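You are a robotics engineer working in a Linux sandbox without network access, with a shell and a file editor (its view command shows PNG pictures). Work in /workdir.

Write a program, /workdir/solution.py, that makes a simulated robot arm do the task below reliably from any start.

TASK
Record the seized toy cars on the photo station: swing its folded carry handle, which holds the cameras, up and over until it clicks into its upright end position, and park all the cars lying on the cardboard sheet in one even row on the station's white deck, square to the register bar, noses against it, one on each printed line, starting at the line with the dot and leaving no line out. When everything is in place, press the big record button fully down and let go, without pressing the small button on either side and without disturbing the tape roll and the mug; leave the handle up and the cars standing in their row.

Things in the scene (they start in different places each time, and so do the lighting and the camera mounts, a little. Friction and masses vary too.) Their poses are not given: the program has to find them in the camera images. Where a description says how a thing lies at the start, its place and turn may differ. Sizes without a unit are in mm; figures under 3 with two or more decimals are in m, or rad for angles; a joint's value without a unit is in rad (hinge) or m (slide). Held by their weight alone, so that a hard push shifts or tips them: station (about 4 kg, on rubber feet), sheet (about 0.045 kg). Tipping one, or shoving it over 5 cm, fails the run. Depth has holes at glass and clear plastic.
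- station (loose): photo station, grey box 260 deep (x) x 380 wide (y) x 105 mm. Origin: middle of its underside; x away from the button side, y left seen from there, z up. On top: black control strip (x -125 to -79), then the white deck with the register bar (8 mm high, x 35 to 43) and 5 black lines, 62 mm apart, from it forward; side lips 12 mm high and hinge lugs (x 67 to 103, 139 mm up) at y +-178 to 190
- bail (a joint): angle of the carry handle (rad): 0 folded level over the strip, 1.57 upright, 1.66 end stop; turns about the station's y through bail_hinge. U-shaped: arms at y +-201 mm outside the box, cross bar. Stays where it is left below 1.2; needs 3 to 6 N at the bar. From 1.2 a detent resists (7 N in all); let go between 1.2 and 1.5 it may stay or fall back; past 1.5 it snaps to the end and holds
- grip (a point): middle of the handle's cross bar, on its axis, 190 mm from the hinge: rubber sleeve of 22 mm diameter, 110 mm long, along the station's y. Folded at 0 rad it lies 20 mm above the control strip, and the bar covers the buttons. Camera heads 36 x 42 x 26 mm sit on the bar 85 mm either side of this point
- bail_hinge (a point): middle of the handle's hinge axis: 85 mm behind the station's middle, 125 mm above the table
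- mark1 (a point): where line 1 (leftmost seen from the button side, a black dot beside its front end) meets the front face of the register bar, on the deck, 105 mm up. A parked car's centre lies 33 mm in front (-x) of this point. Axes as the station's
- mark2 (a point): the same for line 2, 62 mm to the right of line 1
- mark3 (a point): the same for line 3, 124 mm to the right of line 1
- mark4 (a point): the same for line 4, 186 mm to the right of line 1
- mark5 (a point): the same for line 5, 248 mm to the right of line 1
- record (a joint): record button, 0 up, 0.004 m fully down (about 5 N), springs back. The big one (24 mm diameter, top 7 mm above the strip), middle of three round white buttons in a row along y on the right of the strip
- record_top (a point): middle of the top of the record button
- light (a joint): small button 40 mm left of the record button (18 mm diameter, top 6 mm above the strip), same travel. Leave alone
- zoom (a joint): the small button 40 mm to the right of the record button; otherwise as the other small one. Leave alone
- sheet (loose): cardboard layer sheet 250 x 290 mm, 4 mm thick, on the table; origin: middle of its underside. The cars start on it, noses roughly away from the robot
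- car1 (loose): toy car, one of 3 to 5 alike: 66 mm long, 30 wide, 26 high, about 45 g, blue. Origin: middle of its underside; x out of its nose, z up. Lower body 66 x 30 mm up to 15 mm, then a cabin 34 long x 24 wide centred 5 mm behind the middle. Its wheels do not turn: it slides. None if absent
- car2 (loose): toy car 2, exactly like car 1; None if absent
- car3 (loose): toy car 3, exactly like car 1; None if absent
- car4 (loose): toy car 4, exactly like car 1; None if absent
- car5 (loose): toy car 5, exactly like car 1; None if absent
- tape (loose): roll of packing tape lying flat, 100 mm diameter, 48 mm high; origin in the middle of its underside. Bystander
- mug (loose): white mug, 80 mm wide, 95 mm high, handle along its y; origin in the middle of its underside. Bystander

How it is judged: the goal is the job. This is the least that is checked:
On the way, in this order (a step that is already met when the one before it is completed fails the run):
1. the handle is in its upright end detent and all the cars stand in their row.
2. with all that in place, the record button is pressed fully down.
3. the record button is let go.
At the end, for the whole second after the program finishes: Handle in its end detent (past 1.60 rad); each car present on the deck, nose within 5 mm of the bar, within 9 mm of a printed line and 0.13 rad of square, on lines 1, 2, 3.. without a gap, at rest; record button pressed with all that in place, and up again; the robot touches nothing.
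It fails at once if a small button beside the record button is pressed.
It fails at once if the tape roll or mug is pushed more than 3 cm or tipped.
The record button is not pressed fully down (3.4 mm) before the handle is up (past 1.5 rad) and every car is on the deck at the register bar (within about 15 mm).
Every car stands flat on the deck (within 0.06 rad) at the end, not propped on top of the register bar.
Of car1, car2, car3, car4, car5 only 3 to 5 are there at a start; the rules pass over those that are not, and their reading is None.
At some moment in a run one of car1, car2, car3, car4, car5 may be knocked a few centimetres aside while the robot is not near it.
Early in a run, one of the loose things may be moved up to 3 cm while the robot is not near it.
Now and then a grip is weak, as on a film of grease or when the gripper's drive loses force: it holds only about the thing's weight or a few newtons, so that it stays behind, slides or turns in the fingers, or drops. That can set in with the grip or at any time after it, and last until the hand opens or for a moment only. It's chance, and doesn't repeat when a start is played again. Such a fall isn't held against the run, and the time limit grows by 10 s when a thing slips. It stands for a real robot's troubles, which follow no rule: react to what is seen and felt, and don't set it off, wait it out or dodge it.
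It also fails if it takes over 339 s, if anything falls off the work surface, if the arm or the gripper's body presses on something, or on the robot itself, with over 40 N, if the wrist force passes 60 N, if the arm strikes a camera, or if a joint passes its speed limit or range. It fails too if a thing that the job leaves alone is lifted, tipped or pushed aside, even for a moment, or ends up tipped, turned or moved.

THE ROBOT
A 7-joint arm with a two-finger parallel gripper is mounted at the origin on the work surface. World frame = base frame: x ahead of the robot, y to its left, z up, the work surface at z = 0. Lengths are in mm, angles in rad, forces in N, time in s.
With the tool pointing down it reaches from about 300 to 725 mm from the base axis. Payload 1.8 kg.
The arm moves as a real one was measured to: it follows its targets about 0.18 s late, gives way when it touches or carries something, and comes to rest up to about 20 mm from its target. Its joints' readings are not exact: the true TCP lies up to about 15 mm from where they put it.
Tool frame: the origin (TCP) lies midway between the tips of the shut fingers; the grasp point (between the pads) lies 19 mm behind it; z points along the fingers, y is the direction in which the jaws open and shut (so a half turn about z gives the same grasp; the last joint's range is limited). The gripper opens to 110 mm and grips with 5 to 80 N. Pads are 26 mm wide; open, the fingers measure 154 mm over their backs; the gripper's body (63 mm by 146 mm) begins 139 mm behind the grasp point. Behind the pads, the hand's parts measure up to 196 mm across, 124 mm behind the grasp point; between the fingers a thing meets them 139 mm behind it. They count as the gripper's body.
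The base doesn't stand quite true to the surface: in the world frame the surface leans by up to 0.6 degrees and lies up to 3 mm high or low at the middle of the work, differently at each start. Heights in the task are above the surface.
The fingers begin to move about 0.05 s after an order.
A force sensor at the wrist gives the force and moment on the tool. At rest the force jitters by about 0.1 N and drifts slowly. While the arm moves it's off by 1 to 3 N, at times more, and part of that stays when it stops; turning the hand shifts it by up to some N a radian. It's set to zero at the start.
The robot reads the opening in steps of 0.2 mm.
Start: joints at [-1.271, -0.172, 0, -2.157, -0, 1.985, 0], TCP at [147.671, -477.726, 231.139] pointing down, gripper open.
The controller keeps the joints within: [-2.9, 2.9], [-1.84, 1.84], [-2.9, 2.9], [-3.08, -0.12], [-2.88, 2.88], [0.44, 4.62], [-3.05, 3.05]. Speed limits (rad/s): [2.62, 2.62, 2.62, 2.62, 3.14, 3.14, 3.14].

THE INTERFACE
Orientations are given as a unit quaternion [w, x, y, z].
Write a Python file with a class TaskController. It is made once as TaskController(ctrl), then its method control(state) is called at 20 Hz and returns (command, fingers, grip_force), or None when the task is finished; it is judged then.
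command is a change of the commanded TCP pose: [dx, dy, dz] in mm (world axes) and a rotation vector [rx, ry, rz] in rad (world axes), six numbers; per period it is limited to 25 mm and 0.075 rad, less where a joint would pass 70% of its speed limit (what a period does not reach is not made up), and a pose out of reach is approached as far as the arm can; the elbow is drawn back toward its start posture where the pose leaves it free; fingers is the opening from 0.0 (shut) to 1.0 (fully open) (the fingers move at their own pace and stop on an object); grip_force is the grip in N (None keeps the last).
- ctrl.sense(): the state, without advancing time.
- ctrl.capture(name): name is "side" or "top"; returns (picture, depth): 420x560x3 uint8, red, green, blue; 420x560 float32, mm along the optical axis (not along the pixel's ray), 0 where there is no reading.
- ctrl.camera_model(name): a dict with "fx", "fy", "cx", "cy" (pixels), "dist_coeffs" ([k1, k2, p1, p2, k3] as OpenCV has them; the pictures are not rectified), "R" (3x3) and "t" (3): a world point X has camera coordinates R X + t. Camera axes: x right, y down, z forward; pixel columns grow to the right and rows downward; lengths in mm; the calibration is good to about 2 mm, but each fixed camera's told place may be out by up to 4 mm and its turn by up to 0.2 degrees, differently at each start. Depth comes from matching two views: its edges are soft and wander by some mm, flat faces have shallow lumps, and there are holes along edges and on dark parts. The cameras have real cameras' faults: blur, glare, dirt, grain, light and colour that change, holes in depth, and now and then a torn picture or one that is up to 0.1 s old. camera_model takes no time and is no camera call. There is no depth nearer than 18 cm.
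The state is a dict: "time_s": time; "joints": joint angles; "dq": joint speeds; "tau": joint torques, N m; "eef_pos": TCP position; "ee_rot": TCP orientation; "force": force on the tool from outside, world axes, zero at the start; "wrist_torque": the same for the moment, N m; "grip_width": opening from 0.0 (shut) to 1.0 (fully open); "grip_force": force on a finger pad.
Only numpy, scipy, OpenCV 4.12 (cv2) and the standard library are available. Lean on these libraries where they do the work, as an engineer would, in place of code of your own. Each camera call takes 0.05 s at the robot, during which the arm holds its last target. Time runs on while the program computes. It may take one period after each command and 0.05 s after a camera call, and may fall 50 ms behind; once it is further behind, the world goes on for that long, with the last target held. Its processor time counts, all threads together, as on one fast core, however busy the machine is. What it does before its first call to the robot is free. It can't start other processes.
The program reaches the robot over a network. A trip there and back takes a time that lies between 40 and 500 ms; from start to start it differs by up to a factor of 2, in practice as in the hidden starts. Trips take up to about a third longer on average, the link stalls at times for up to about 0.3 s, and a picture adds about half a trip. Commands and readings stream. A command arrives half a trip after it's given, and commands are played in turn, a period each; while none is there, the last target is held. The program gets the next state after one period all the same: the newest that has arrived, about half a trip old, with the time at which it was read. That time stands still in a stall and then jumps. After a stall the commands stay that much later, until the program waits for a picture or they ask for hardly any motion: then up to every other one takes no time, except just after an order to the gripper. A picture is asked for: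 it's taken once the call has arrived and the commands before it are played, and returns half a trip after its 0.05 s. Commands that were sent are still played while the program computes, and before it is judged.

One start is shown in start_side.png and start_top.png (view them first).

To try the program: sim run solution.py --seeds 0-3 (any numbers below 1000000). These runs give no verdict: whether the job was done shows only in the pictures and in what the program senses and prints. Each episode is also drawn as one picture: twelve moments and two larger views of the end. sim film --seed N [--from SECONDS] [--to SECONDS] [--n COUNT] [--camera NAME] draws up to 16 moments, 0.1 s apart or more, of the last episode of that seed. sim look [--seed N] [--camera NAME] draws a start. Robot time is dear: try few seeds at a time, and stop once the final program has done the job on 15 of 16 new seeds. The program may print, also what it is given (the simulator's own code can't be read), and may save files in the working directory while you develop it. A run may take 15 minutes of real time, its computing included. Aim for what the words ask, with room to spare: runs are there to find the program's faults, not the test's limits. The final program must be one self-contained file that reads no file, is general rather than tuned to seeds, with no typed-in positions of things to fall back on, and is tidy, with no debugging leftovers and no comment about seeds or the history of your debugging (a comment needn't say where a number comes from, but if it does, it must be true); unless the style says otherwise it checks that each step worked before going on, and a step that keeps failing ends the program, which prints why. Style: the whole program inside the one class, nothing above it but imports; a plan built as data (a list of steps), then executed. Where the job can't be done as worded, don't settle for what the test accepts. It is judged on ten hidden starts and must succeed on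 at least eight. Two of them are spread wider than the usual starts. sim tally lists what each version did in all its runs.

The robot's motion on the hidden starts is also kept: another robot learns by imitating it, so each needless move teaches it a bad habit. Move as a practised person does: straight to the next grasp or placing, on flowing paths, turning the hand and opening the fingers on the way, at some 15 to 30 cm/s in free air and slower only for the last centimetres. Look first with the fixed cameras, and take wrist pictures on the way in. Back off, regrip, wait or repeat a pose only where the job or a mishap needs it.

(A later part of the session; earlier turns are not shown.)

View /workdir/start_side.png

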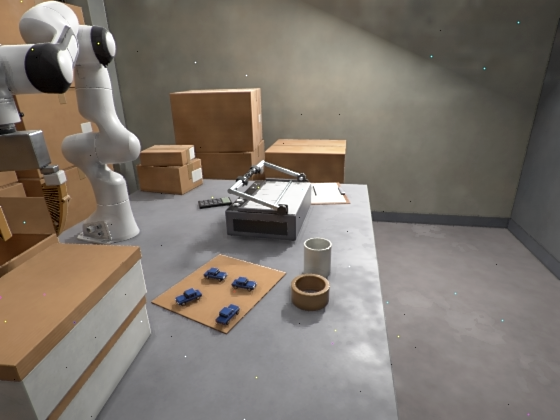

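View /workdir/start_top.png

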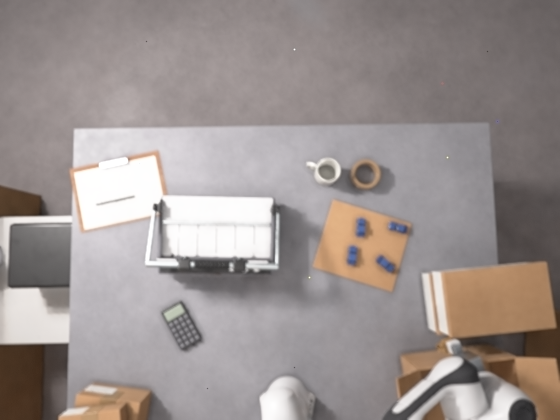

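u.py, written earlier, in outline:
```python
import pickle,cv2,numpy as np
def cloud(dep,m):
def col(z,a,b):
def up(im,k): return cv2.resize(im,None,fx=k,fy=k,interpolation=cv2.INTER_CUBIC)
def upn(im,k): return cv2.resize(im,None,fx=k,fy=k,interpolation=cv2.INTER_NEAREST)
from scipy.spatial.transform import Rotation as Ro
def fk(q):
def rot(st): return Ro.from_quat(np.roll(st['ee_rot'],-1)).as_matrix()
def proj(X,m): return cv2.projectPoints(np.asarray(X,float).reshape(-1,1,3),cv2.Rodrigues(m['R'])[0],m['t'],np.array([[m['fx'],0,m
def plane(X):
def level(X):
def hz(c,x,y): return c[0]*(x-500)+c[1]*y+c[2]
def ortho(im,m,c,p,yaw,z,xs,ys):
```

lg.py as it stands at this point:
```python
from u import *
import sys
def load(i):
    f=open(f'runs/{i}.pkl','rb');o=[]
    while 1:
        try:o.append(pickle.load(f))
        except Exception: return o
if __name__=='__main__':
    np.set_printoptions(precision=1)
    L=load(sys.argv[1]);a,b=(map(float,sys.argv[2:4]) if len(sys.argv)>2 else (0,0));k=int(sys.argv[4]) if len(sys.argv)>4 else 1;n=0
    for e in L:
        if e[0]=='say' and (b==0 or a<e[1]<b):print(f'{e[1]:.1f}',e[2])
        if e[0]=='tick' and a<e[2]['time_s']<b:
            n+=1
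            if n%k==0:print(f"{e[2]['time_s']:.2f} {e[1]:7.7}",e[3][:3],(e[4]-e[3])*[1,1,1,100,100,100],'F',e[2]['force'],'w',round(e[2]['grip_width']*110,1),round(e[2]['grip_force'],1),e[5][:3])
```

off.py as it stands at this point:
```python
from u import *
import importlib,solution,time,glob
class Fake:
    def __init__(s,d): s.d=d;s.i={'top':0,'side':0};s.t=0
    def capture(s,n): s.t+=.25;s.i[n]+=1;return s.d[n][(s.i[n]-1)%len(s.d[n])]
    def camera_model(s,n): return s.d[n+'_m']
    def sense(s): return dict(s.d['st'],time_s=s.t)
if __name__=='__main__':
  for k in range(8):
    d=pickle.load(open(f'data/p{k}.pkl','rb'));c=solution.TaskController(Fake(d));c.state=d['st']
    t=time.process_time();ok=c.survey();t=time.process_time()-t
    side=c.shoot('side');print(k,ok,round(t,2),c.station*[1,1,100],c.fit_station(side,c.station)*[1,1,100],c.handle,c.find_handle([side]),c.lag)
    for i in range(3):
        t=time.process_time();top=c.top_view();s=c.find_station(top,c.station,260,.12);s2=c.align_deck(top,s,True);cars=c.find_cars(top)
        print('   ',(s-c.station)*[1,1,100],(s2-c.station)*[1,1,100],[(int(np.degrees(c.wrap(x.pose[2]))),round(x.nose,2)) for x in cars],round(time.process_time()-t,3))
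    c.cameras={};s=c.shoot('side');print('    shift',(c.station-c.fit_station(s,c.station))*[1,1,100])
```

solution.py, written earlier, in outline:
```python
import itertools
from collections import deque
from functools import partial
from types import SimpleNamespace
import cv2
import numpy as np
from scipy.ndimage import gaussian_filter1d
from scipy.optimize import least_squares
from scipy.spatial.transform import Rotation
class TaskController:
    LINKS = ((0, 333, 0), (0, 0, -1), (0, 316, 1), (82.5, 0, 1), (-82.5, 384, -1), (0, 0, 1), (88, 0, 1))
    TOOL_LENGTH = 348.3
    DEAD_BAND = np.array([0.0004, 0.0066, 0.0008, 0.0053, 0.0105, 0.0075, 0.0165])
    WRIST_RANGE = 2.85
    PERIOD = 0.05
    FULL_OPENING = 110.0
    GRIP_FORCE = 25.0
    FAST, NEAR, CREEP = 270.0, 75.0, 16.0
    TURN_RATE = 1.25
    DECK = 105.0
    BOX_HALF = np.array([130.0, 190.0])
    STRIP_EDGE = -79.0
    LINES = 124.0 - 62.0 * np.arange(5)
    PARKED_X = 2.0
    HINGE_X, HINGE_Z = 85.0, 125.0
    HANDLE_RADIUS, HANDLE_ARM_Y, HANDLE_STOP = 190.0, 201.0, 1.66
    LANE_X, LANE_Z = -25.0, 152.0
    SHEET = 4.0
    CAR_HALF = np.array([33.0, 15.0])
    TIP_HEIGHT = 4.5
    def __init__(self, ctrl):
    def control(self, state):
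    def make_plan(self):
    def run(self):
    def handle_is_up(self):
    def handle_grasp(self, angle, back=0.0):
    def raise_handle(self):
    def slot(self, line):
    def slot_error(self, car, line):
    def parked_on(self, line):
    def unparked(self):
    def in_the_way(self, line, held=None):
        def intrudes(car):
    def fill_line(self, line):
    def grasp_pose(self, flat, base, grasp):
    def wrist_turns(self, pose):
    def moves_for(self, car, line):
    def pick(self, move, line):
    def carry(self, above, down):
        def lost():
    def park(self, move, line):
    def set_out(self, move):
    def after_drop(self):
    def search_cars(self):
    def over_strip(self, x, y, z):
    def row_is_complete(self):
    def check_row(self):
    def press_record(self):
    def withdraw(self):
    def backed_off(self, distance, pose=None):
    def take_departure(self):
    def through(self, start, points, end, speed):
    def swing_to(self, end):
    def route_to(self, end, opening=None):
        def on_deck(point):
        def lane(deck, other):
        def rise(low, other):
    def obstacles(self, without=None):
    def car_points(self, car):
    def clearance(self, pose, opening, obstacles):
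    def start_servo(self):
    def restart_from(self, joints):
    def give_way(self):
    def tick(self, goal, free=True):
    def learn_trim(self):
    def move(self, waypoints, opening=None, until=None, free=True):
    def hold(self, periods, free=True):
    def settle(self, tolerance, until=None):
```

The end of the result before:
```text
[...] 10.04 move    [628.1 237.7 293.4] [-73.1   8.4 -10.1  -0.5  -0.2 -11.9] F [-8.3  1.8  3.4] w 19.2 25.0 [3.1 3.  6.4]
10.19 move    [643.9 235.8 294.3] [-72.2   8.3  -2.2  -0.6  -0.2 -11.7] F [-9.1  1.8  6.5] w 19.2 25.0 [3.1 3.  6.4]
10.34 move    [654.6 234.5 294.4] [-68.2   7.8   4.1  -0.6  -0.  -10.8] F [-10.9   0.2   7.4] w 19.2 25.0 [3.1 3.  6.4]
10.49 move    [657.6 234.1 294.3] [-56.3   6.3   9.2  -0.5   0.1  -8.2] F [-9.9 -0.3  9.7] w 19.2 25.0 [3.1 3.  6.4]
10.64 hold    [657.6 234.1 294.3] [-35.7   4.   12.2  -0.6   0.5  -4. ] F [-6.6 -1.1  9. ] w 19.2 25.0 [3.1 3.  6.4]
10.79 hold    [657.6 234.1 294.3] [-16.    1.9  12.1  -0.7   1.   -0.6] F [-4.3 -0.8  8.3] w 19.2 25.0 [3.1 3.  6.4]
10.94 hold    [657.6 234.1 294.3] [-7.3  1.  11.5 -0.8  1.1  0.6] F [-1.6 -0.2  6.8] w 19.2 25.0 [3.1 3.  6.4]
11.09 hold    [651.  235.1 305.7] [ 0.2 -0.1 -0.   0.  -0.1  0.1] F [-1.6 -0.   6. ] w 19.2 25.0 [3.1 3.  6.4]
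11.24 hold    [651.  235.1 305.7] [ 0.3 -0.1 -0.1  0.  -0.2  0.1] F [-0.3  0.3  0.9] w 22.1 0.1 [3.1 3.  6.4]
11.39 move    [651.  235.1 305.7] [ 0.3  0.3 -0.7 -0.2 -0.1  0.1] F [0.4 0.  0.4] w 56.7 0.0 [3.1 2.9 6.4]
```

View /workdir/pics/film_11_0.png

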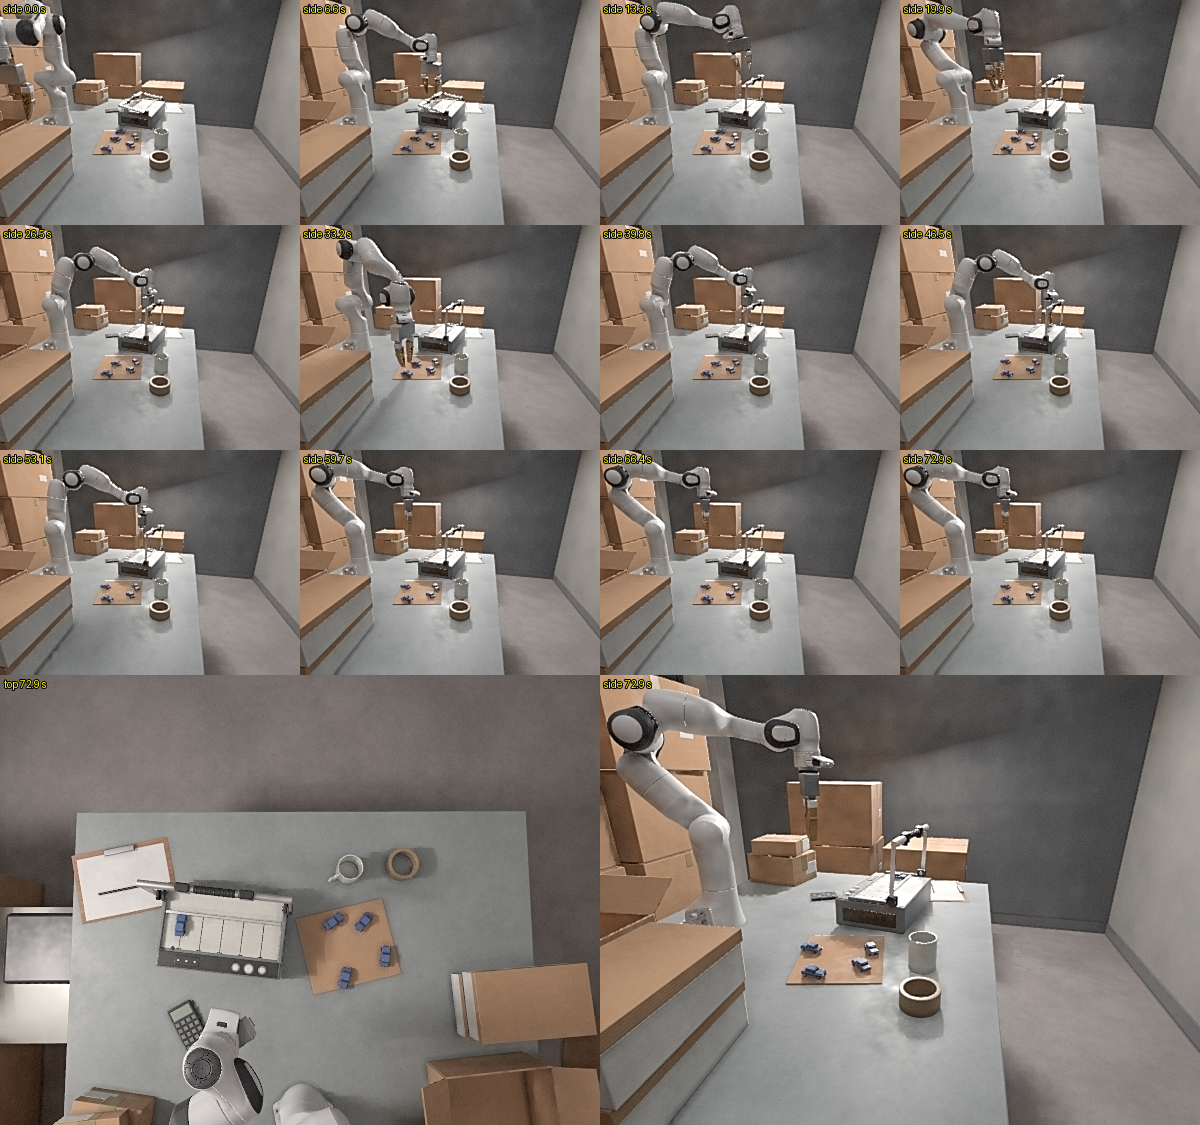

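```bash
cd /workdir; cat > v.py <<'E'
from u import *
from scipy.linalg import null_space
np.set_printoptions(precision=4)
for f in('m0','m1'):
 d=pickle.load(open(f'data/{f}.pkl','rb'));log=d['log']
 Q=np.array([l[0]['joints'] for l in log]);T=np.array([l[0]['time_s'] for l in log]);V=np.array([l[0]['dq'] for l in log]);TA=np.array([l[0]['tau'] for l in log])
 W=np.array([1,1,1,300,300,300]);dl=5 if f=='m0' else 6
 for feat in range(5):
  A=[];B=[]
  for i in range(30,len(T)-3):
    if np.abs(np.diff(T[i-12:i+3])-.05).max()>.015: continue
    v=(Q[i+1]-Q[i-1])/.1;a=(Q[i+1]+Q[i-1]-2*Q[i])/.0025
    p,R,J0=kin(Q[i]);J=J0*W[:,None]
    e=np.r_[log[i-dl][1]-p,(Ro.from_quat(log[i-dl][2])*Ro.from_matrix(R).inv()).as_rotvec()]*W
    st=(abs(v)<.015)
    N=null_space(J[:,st].T).T if st.any() else np.eye(6)
    if len(N)==0: continue
    F=[J*np.sign(v),J*v,J*a,J]
    if feat>=1:F+=[J*TA[i]/10]
    if feat>=2:F+=[J*(J0[:3].T@J0[:3]@a)/1e6]
    if feat>=3:F+=[J*np.sign(v)*abs(TA[i])/10]
    if feat>=4:F+=[J*np.sign(v)*np.exp(-abs(v)/.1)]
    A.append(N@np.hstack(F));B.append(N@e)
  A=np.vstack(A);B=np.concatenate(B);x=np.linalg.solve(A.T@A+np.eye(A.shape[1])*300,A.T@B)
  print(f,dl,(A@x-B).std());print(x.reshape(-1,7))
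d=pickle.load(open(f'data/m0.pkl','rb'));log=d['log']
for l in log[95:135]:print(l[0]['dq'].round(3),l[0]['tau'].round(2))
E
python3 v.py; cat > w.py <<'E'
from lg import *
from off import Fake
import solution
L=load(26519);caps=[e for e in L if e[0]=='cap']
tops=[e[2] for e in caps if e[1]=='top']
c=solution.TaskController(Fake(dict(top=tops,side=[e[2] for e in caps if e[1]=='side'],top_m=L[0][1],side_m=L[0][2],st=caps[0][3])));c.state=caps[0][3];c.survey()
vs=[c.top_view() for t in tops[1:]];v=vs[-1];pic=np.mean([x.picture for x in vs[-5:]],0)
xs=np.arange(150,-150,-.333);ys=np.arange(220,-220,-.333)
im=c.plan_view(v,pic,c.station,105,xs,ys)[...,::-1].astype(np.uint8).copy()
for x in(125,43,35,-31,-79,-102,-125):cv2.line(im,(0,int((150-x)*3)),(1320,int((150-x)*3)),(0,0,255))
cv2.imwrite('a.png',im)
E
python3 w.py
```

View /workdir/a.png

```text
m0 5 1.8638904754269245
[[ 0.0008  0.0068  0.0009  0.0057  0.0118  0.0084  0.0183]
 [ 0.0455  0.0918  0.0324  0.0924  0.0031  0.0921  0.044 ]
 [ 0.0051  0.0063  0.0028  0.0007 -0.0047  0.0028 -0.0036]
 [-0.0034 -0.0036  0.0038  0.0047  0.0036 -0.0062 -0.0004]]
m0 5 1.7315189066160508
[[-0.0002  0.0077  0.0006  0.0096  0.0158 -0.0071  0.0177]
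 [ 0.0491  0.0918  0.0317  0.092  -0.0011  0.0892  0.0434]
 [ 0.0035  0.0056  0.0017  0.0003 -0.0024  0.0014 -0.0038]
 [ 0.0008  0.0011 -0.0001  0.0965  0.0063 -0.0755  0.0001]
 [ 0.0082  0.0015  0.0006 -0.0352 -0.0457  0.2683  0.0271]]
m0 5 1.7051718919281675
[[ 0.0009  0.0075  0.0008  0.0091  0.0171 -0.0089  0.0177]
 [ 0.0509  0.0921  0.0316  0.092  -0.0019  0.0897  0.0434]
 [ 0.0008  0.0028 -0.0009 -0.0011 -0.008   0.001  -0.0038]
 [ 0.0006  0.0021 -0.0003  0.0902  0.0077 -0.0833  0.0001]
 [-0.0069  0.0016  0.0008 -0.0326 -0.0636  0.2975  0.0289]
 [ 0.0265  0.0403 -0.0078 -0.0214  0.018   0.0076  0.    ]]
m0 5 1.6539878506088952
[[ 0.0004  0.007   0.0005 -0.0789  0.0183 -0.0764  0.0167]
 [ 0.0537  0.0917  0.0321  0.0904  0.0001  0.0875  0.0432]
 [ 0.0009  0.0032 -0.0015 -0.0009 -0.0082  0.0017 -0.0037]
 [-0.0004  0.0017  0.0007  0.0424  0.0089 -0.0558 -0.    ]
 [-0.0353  0.0014  0.0013 -0.0152 -0.0622  0.1259  0.0249]
 [ 0.0471  0.0394 -0.0277 -0.0318  0.0114  0.0354  0.    ]
 [ 0.0305  0.0005 -0.      0.0336 -0.0152  0.2981  0.0249]]
m0 5 1.5331141247922853
[[ 0.0005  0.0104  0.0104 -0.153   0.0221 -0.0297  0.0182]
 [ 0.0607  0.0852 -0.0146  0.0638 -0.0087  0.0252  0.0458]
 [ 0.0031  0.0036  0.0005 -0.0012 -0.0079  0.0027 -0.0038]
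 [-0.0008  0.0018  0.0007 -0.0141  0.0103 -0.0122  0.    ]
 [-0.0628  0.0016  0.001   0.0055 -0.0766 -0.0246 -0.0053]
 [ 0.031   0.0396 -0.008  -0.0325  0.0212  0.0502  0.    ]
 [ 0.0449  0.0005 -0.0005  0.0664 -0.0206  0.2084 -0.0053]
 [ 0.0006 -0.0015 -0.0126 -0.0226 -0.0026 -0.0196  0.0053]]
m1 6 1.8874104517447845
[[ 0.0007  0.0068  0.001   0.0057  0.012   0.0085  0.0183]
 [ 0.0631  0.1061  0.0475  0.1083  0.0176  0.1083  0.0607]
 [ 0.0055  0.0071  0.0038  0.0018 -0.0034  0.0042 -0.0026]
 [-0.0032 -0.0037  0.0036  0.0044  0.0034 -0.006  -0.0003]]
m1 6 1.7520818703610552
[[ 0.0003  0.0079  0.0008  0.0102  0.0165 -0.0029  0.0184]
 [ 0.0662  0.1066  0.0472  0.1088  0.015   0.1047  0.0603]
 [ 0.0053  0.0069  0.0036  0.0021 -0.0007  0.0027 -0.0027]
 [ 0.0011  0.001  -0.0004  0.1094  0.0066 -0.0547  0.0002]
 [ 0.002   0.0015  0.0004 -0.0404 -0.0533  0.1914  0.0141]]
m1 6 1.7381973779340152
[[ 0.0021  0.0078  0.0013  0.01    0.0182 -0.0047  0.018 ]
 [ 0.0678  0.1067  0.0457  0.1085  0.0149  0.1046  0.0604]
 [ 0.0027  0.0054  0.0008  0.0017 -0.0054  0.0031 -0.0028]
 [ 0.0009  0.0016 -0.0015  0.1058  0.0082 -0.0631  0.0001]
 [-0.0207  0.0016 -0.     -0.0389 -0.0753  0.2238  0.025 ]
 [ 0.0272  0.0204 -0.0035 -0.01    0.016  -0.0045  0.    ]]
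m1 6 1.6937345461786115
[[ 0.0015  0.0075  0.001  -0.0755  0.0202 -0.0605  0.0175]
 [ 0.0695  0.1047  0.0459  0.1057  0.0178  0.1004  0.0602]
 [ 0.0028  0.0059  0.0006  0.0011 -0.0055  0.0038 -0.0027]
 [ 0.0002  0.0004 -0.0006  0.0562  0.01   -0.0455  0.0001]
 [-0.036   0.0011  0.0003 -0.0208 -0.0574  0.1002  0.0184]
 [ 0.0456  0.0195 -0.024  -0.0145  0.0098  0.0219  0.    ]
 [ 0.0196  0.0005  0.0001  0.0326 -0.0403  0.2461  0.0184]]
m1 6 1.5865656101583476
[[ 0.0011  0.0112  0.0108 -0.1362  0.0209 -0.0171  0.0191]
 [ 0.0785  0.0972 -0.0004  0.0795  0.026   0.047   0.0625]
 [ 0.0047  0.0061  0.0023  0.0002 -0.0051  0.0038 -0.0028]
 [-0.0002  0.0005 -0.0008  0.0016  0.0114 -0.0105  0.0002]
 [-0.0561  0.0013 -0.0002 -0.0006 -0.0696 -0.0159 -0.0107]
 [ 0.0273  0.0233 -0.0027 -0.0136  0.0205  0.0362  0.    ]
 [ 0.0282  0.0004 -0.0003  0.0602 -0.0497  0.1514 -0.0107]
 [ 0.0015 -0.0019 -0.0123 -0.0218  0.0012 -0.0166  0.0043]]
[ 0.186  0.167 -0.001  0.097 -0.     0.045  0.275] [  0.17 -10.93  -7.5   26.83   0.53   3.13   0.5 ]
[ 0.163  0.148 -0.001  0.086  0.     0.039  0.235] [  0.22 -11.27  -7.89  26.84   0.37   3.11   0.45]
[ 0.15   0.128 -0.012  0.07   0.001  0.034  0.194] [  0.19 -11.58  -8.26  26.81   0.1    3.16   0.47]
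[ 0.159  0.105 -0.05   0.051 -0.013  0.026  0.154] [  0.06 -11.78  -8.42  26.86   0.     3.13   0.49]
[ 0.173  0.084 -0.094  0.033 -0.046  0.018  0.123] [  0.09 -11.99  -8.29  26.88  -0.03   3.16   0.46]
[ 0.179  0.067 -0.128  0.019 -0.066  0.013  0.099] [  0.15 -12.08  -8.01  26.99  -0.     3.15   0.5 ]
[ 0.179  0.052 -0.15   0.01  -0.078  0.009  0.08 ] [  0.23 -12.2   -7.66  27.     0.05   3.17   0.48]
[ 0.177  0.041 -0.161  0.004 -0.079  0.007  0.067] [  0.41 -12.35  -7.31  27.09   0.1    3.19   0.52]
[ 0.175  0.035 -0.164 -0.    -0.079  0.006  0.06 ] [  0.54 -12.44  -7.01  27.1    0.08   3.15   0.54]
[ 0.174  0.033 -0.162  0.    -0.078  0.006  0.06 ] [  0.59 -12.57  -6.76  27.05   0.1    3.14   0.54]
[ 0.174  0.031 -0.157 -0.    -0.076  0.007  0.059] [  0.65 -12.63  -6.65  27.06   0.11   3.14   0.53]
[ 0.173  0.03  -0.151 -0.001 -0.073  0.009  0.062] [  0.65 -12.79  -6.49  27.08   0.16   3.16   0.52]
[ 0.173  0.031 -0.146  0.    -0.072  0.01   0.064] [  0.66 -12.88  -6.37  27.06   0.13   3.16   0.52]
[ 0.171  0.032 -0.141  0.001 -0.07   0.01   0.065] [  0.58 -13.02  -6.32  27.06   0.13   3.17   0.52]
[ 0.169  0.03  -0.138 -0.001 -0.069  0.011  0.065] [  0.56 -13.13  -6.24  27.06   0.11   3.14   0.5 ]
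[ 0.166  0.03  -0.136 -0.001 -0.067  0.011  0.063] [  0.52 -13.27  -6.11  27.07   0.16   3.18   0.54]
[ 0.163  0.029 -0.132  0.    -0.067  0.01   0.062] [  0.5  -13.41  -6.08  27.11   0.09   3.17   0.53]
[ 0.159  0.029 -0.129 -0.    -0.064  0.009  0.06 ] [  0.51 -13.59  -5.94  27.14   0.08   3.17   0.51]
[ 0.155  0.027 -0.127 -0.    -0.063  0.01   0.058] [  0.53 -13.65  -5.89  27.14   0.07   3.16   0.52]
[ 0.152  0.027 -0.126  0.001 -0.061  0.008  0.056] [  0.54 -13.75  -5.78  27.14   0.12   3.1    0.49]
[ 0.149  0.025 -0.124 -0.001 -0.061  0.009  0.053] [  0.53 -13.89  -5.67  27.13   0.09   3.14   0.52]
[ 0.146  0.025 -0.122  0.    -0.06   0.008  0.053] [  0.56 -13.98  -5.57  27.16   0.12   3.16   0.48]
[ 0.142  0.024 -0.12  -0.    -0.058  0.008  0.051] [  0.55 -14.11  -5.46  27.18   0.13   3.15   0.53]
[ 0.139  0.023 -0.116  0.    -0.055  0.007  0.05 ] [  0.59 -14.19  -5.39  27.13   0.09   3.19   0.52]
[ 0.003  0.002 -0.002  0.     0.     0.001 -0.001] [  0.54 -14.77  -4.86  27.24   0.14   3.16   0.5 ]
[ 0.001  0.001 -0.     0.    -0.     0.001 -0.   ] [  0.59 -14.7   -4.86  27.24   0.12   3.15   0.48]
[ 0.     0.001  0.001  0.    -0.001  0.     0.   ] [  0.56 -14.73  -4.85  27.21   0.16   3.16   0.54]
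[ 0.007  0.001 -0.005  0.001 -0.003 -0.     0.003] [  0.7  -14.73  -4.89  27.21   0.11   3.13   0.51]
[ 0.043  0.003 -0.029  0.001 -0.015  0.     0.024] [  0.95 -14.77  -4.69  27.14   0.13   3.16   0.52]
[ 0.082  0.007 -0.045 -0.001 -0.019  0.001  0.054] [  1.16 -14.79  -4.32  27.05   0.2    3.16   0.54]
[ 0.116  0.009 -0.044  0.    -0.012  0.003  0.088] [  1.41 -14.81  -3.94  26.87   0.23   3.14   0.57]
[ 0.146  0.012 -0.029 -0.    -0.002  0.004  0.127] [  1.58 -14.9   -3.65  26.6    0.24   3.15   0.51]
[ 0.172  0.014 -0.006  0.001  0.001  0.005  0.171] [  1.69 -14.96  -3.47  26.39   0.3    3.11   0.53]
[ 0.216  0.016  0.     0.    -0.001  0.009  0.217] [  1.56 -14.97  -3.27  26.08   0.39   3.17   0.54]
[0.261 0.02  0.    0.    0.001 0.011 0.259] [  1.45 -15.03  -2.88  25.75   0.54   3.1    0.54]
[0.297 0.023 0.004 0.    0.    0.015 0.295] [  1.39 -14.99  -2.51  25.41   0.65   3.14   0.52]
[ 0.303  0.022  0.032 -0.007  0.001  0.028  0.326] [  1.42 -15.    -2.27  25.17   0.79   3.1    0.54]
[ 0.301  0.019  0.073 -0.023  0.     0.045  0.354] [  1.35 -14.95  -2.28  25.03   0.98   3.11   0.51]
[ 0.3    0.016  0.11  -0.041  0.     0.064  0.381] [  1.37 -14.91  -2.41  25.06   1.12   3.08   0.48]
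[ 0.304  0.019  0.14  -0.052  0.001  0.081  0.407] [  1.26 -14.91  -2.59  25.08   1.39   3.13   0.51]
```

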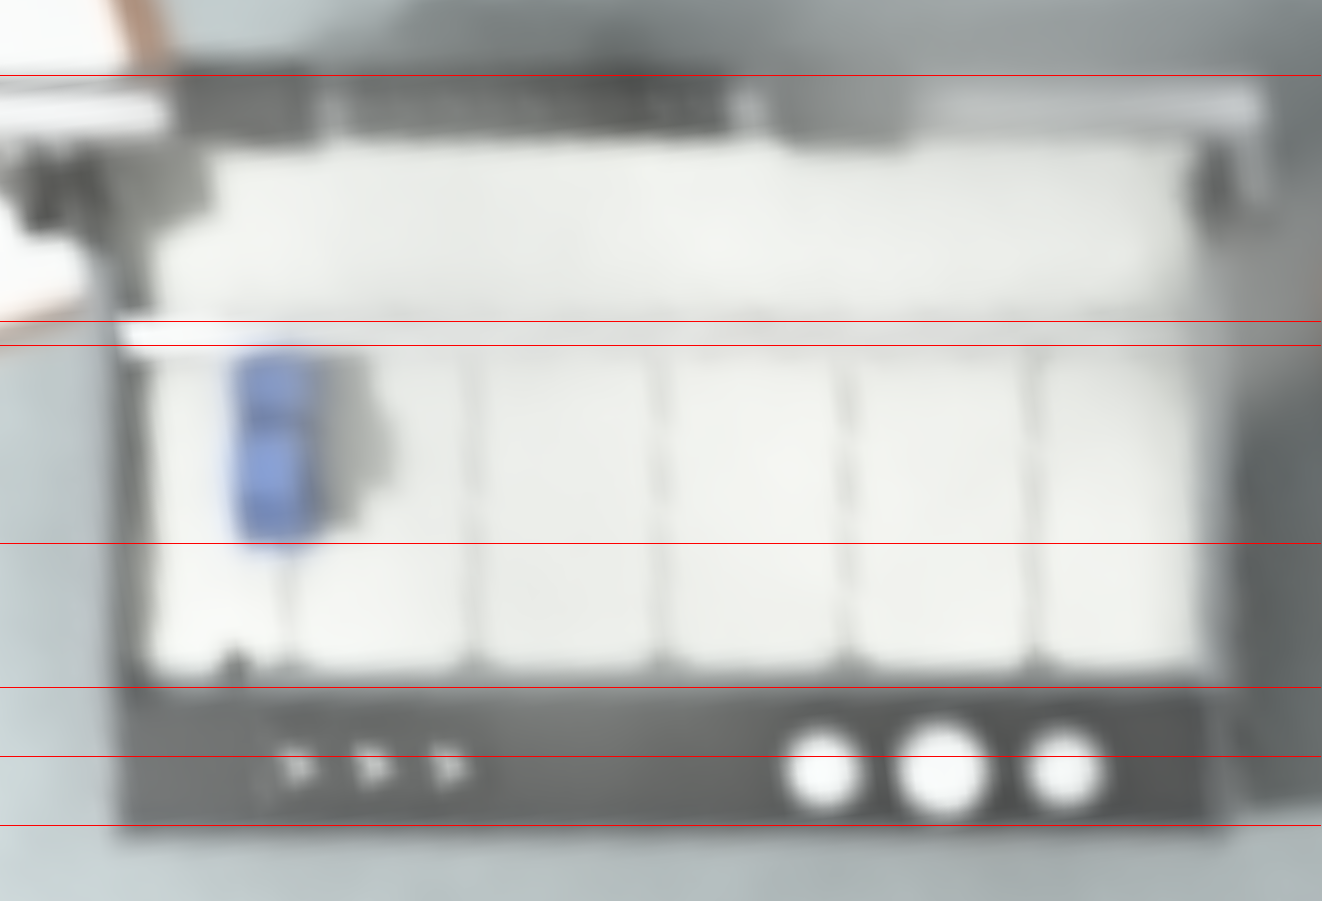

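```bash
cd /workdir; cat > v.py <<'E'
from u import *
from scipy.linalg import null_space
from scipy.optimize import least_squares
np.set_printoptions(precision=3)
W=np.array([1,1,1,300,300,300]);S=[]
for fi,f in enumerate(('m0','m1')):
 d=pickle.load(open(f'data/{f}.pkl','rb'));log=d['log']
 Q=np.array([l[0]['joints'] for l in log]);T=np.array([l[0]['time_s'] for l in log])
 dl=5 if f=='m0' else 6
 for i in range(30,len(T)-3):
    if np.abs(np.diff(T[i-12:i+3])-.05).max()>.015: continue
    v=(Q[i+1]-Q[i-1])/.1;a=(Q[i+1]+Q[i-1]-2*Q[i])/.0025
    p,R,J0=kin(Q[i])
    e=np.r_[log[i-dl][1]-p,(Ro.from_quat(log[i-dl][2])*Ro.from_matrix(R).inv()).as_rotvec()]*W
    S.append((J0,R[:,2],v,a,e,fi))
J,Z,V,A,E,F=[np.array(x) for x in zip(*S)]
def model(x,full=False):
    Kq,kx,kr,off=np.exp(x[:7]),np.exp(x[7]),np.exp(x[8]),x[9]*100
    Jf=J.copy();Jf[:,:3]=(J[:,:3]-np.cross(J[:,3:],Z[:,:,None]*off,axis=1))/1000
    Kx=np.array([kx]*3+[kr]*3)
    Ki=np.linalg.inv(np.einsum('nij,i,nik->njk',Jf,Kx,Jf)+np.diag(Kq));G=(J*W[:,None])@Ki;JW=J*W[:,None]
    JJ=np.einsum('nij,nik->njk',Jf[:,:3],Jf[:,:3]);JR=np.einsum('nij,nik->njk',Jf[:,3:],Jf[:,3:])
    mv=lambda M,v:np.einsum('nij,nj->ni',M,v)[...,None]
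    Fe=np.concatenate([G*np.sign(V)[:,None],G*V[:,None],G*A[:,None],np.zeros_like(G)+G,mv(G@JJ,V),mv(G@JR,V),mv(G@JJ,A),mv(JW,V)*(F==0)[:,None,None],mv(JW,V)*(F==1)[:,None,None],mv(JW,A),np.einsum('nij,nj->ni',G,Jf[:,2])[...,None]],2)
    st=abs(V)<.015
    Gs=G*st[:,None];P=np.eye(6)-Gs@np.linalg.pinv(Gs)
    M=(P@Fe).reshape(-1,Fe.shape[2]);b=mv(P,E).ravel();c=np.linalg.solve(M.T@M+np.eye(M.shape[1])*.01,M.T@b)
    if full: print(c[:28].reshape(4,7),c[28:])
    return M@c-b
x0=np.r_[np.log([40,30,50,25,35,25,10,750,15]),2.413]
print(model(x0,1).std())
r=least_squares(lambda x:np.r_[model(x),(x-x0)*3],x0,loss='soft_l1');print(np.exp(r.x[:9]),r.x[9],model(r.x,1).std())
x0[7]=np.log(400);print(model(x0,1).std())
E
python3 v.py
```

```text
[[ 0.555  1.488  0.461  1.498  0.698  0.684  0.482]
 [-4.978  2.896 -5.898  1.244 -3.282 -1.234 -0.136]
 [ 1.462  1.218  0.695 -0.533  0.145  0.135  0.13 ]
 [ 0.381  1.408  0.14  -1.458  0.086 -0.532  0.022]] [ 0.698 -0.012 10.428  0.051  0.067 -0.01   5.97 ]
0.6336670173833674
[[ 0.722  1.007  0.546  0.974  0.781  0.566  0.462]
 [ 3.503  4.178  1.654  2.317 -0.336  0.227  0.12 ]
 [ 0.333  0.66   0.264 -0.174  0.089  0.205  0.077]
 [ 0.022  0.708  0.153 -0.729  0.038 -0.367  0.029]] [-1.204  0.453  6.317  0.018  0.034 -0.008  3.136]
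[ 61.981  29.317  52.605  22.213  40.885  28.882  10.283 396.726  11.965] 2.5314802363033446 0.2815769051654633
[[ 0.492  1.007  0.66   1.08   0.768  0.563  0.519]
 [ 2.39   4.134  0.342  2.533 -0.826 -0.045  0.067]
 [ 0.339  0.683  0.309 -0.223  0.031  0.133  0.074]
 [ 0.159  0.865  0.025 -0.844  0.028 -0.377  0.035]] [-0.696  0.516  5.856  0.02   0.037 -0.007  3.494]
0.31329600372382455
```

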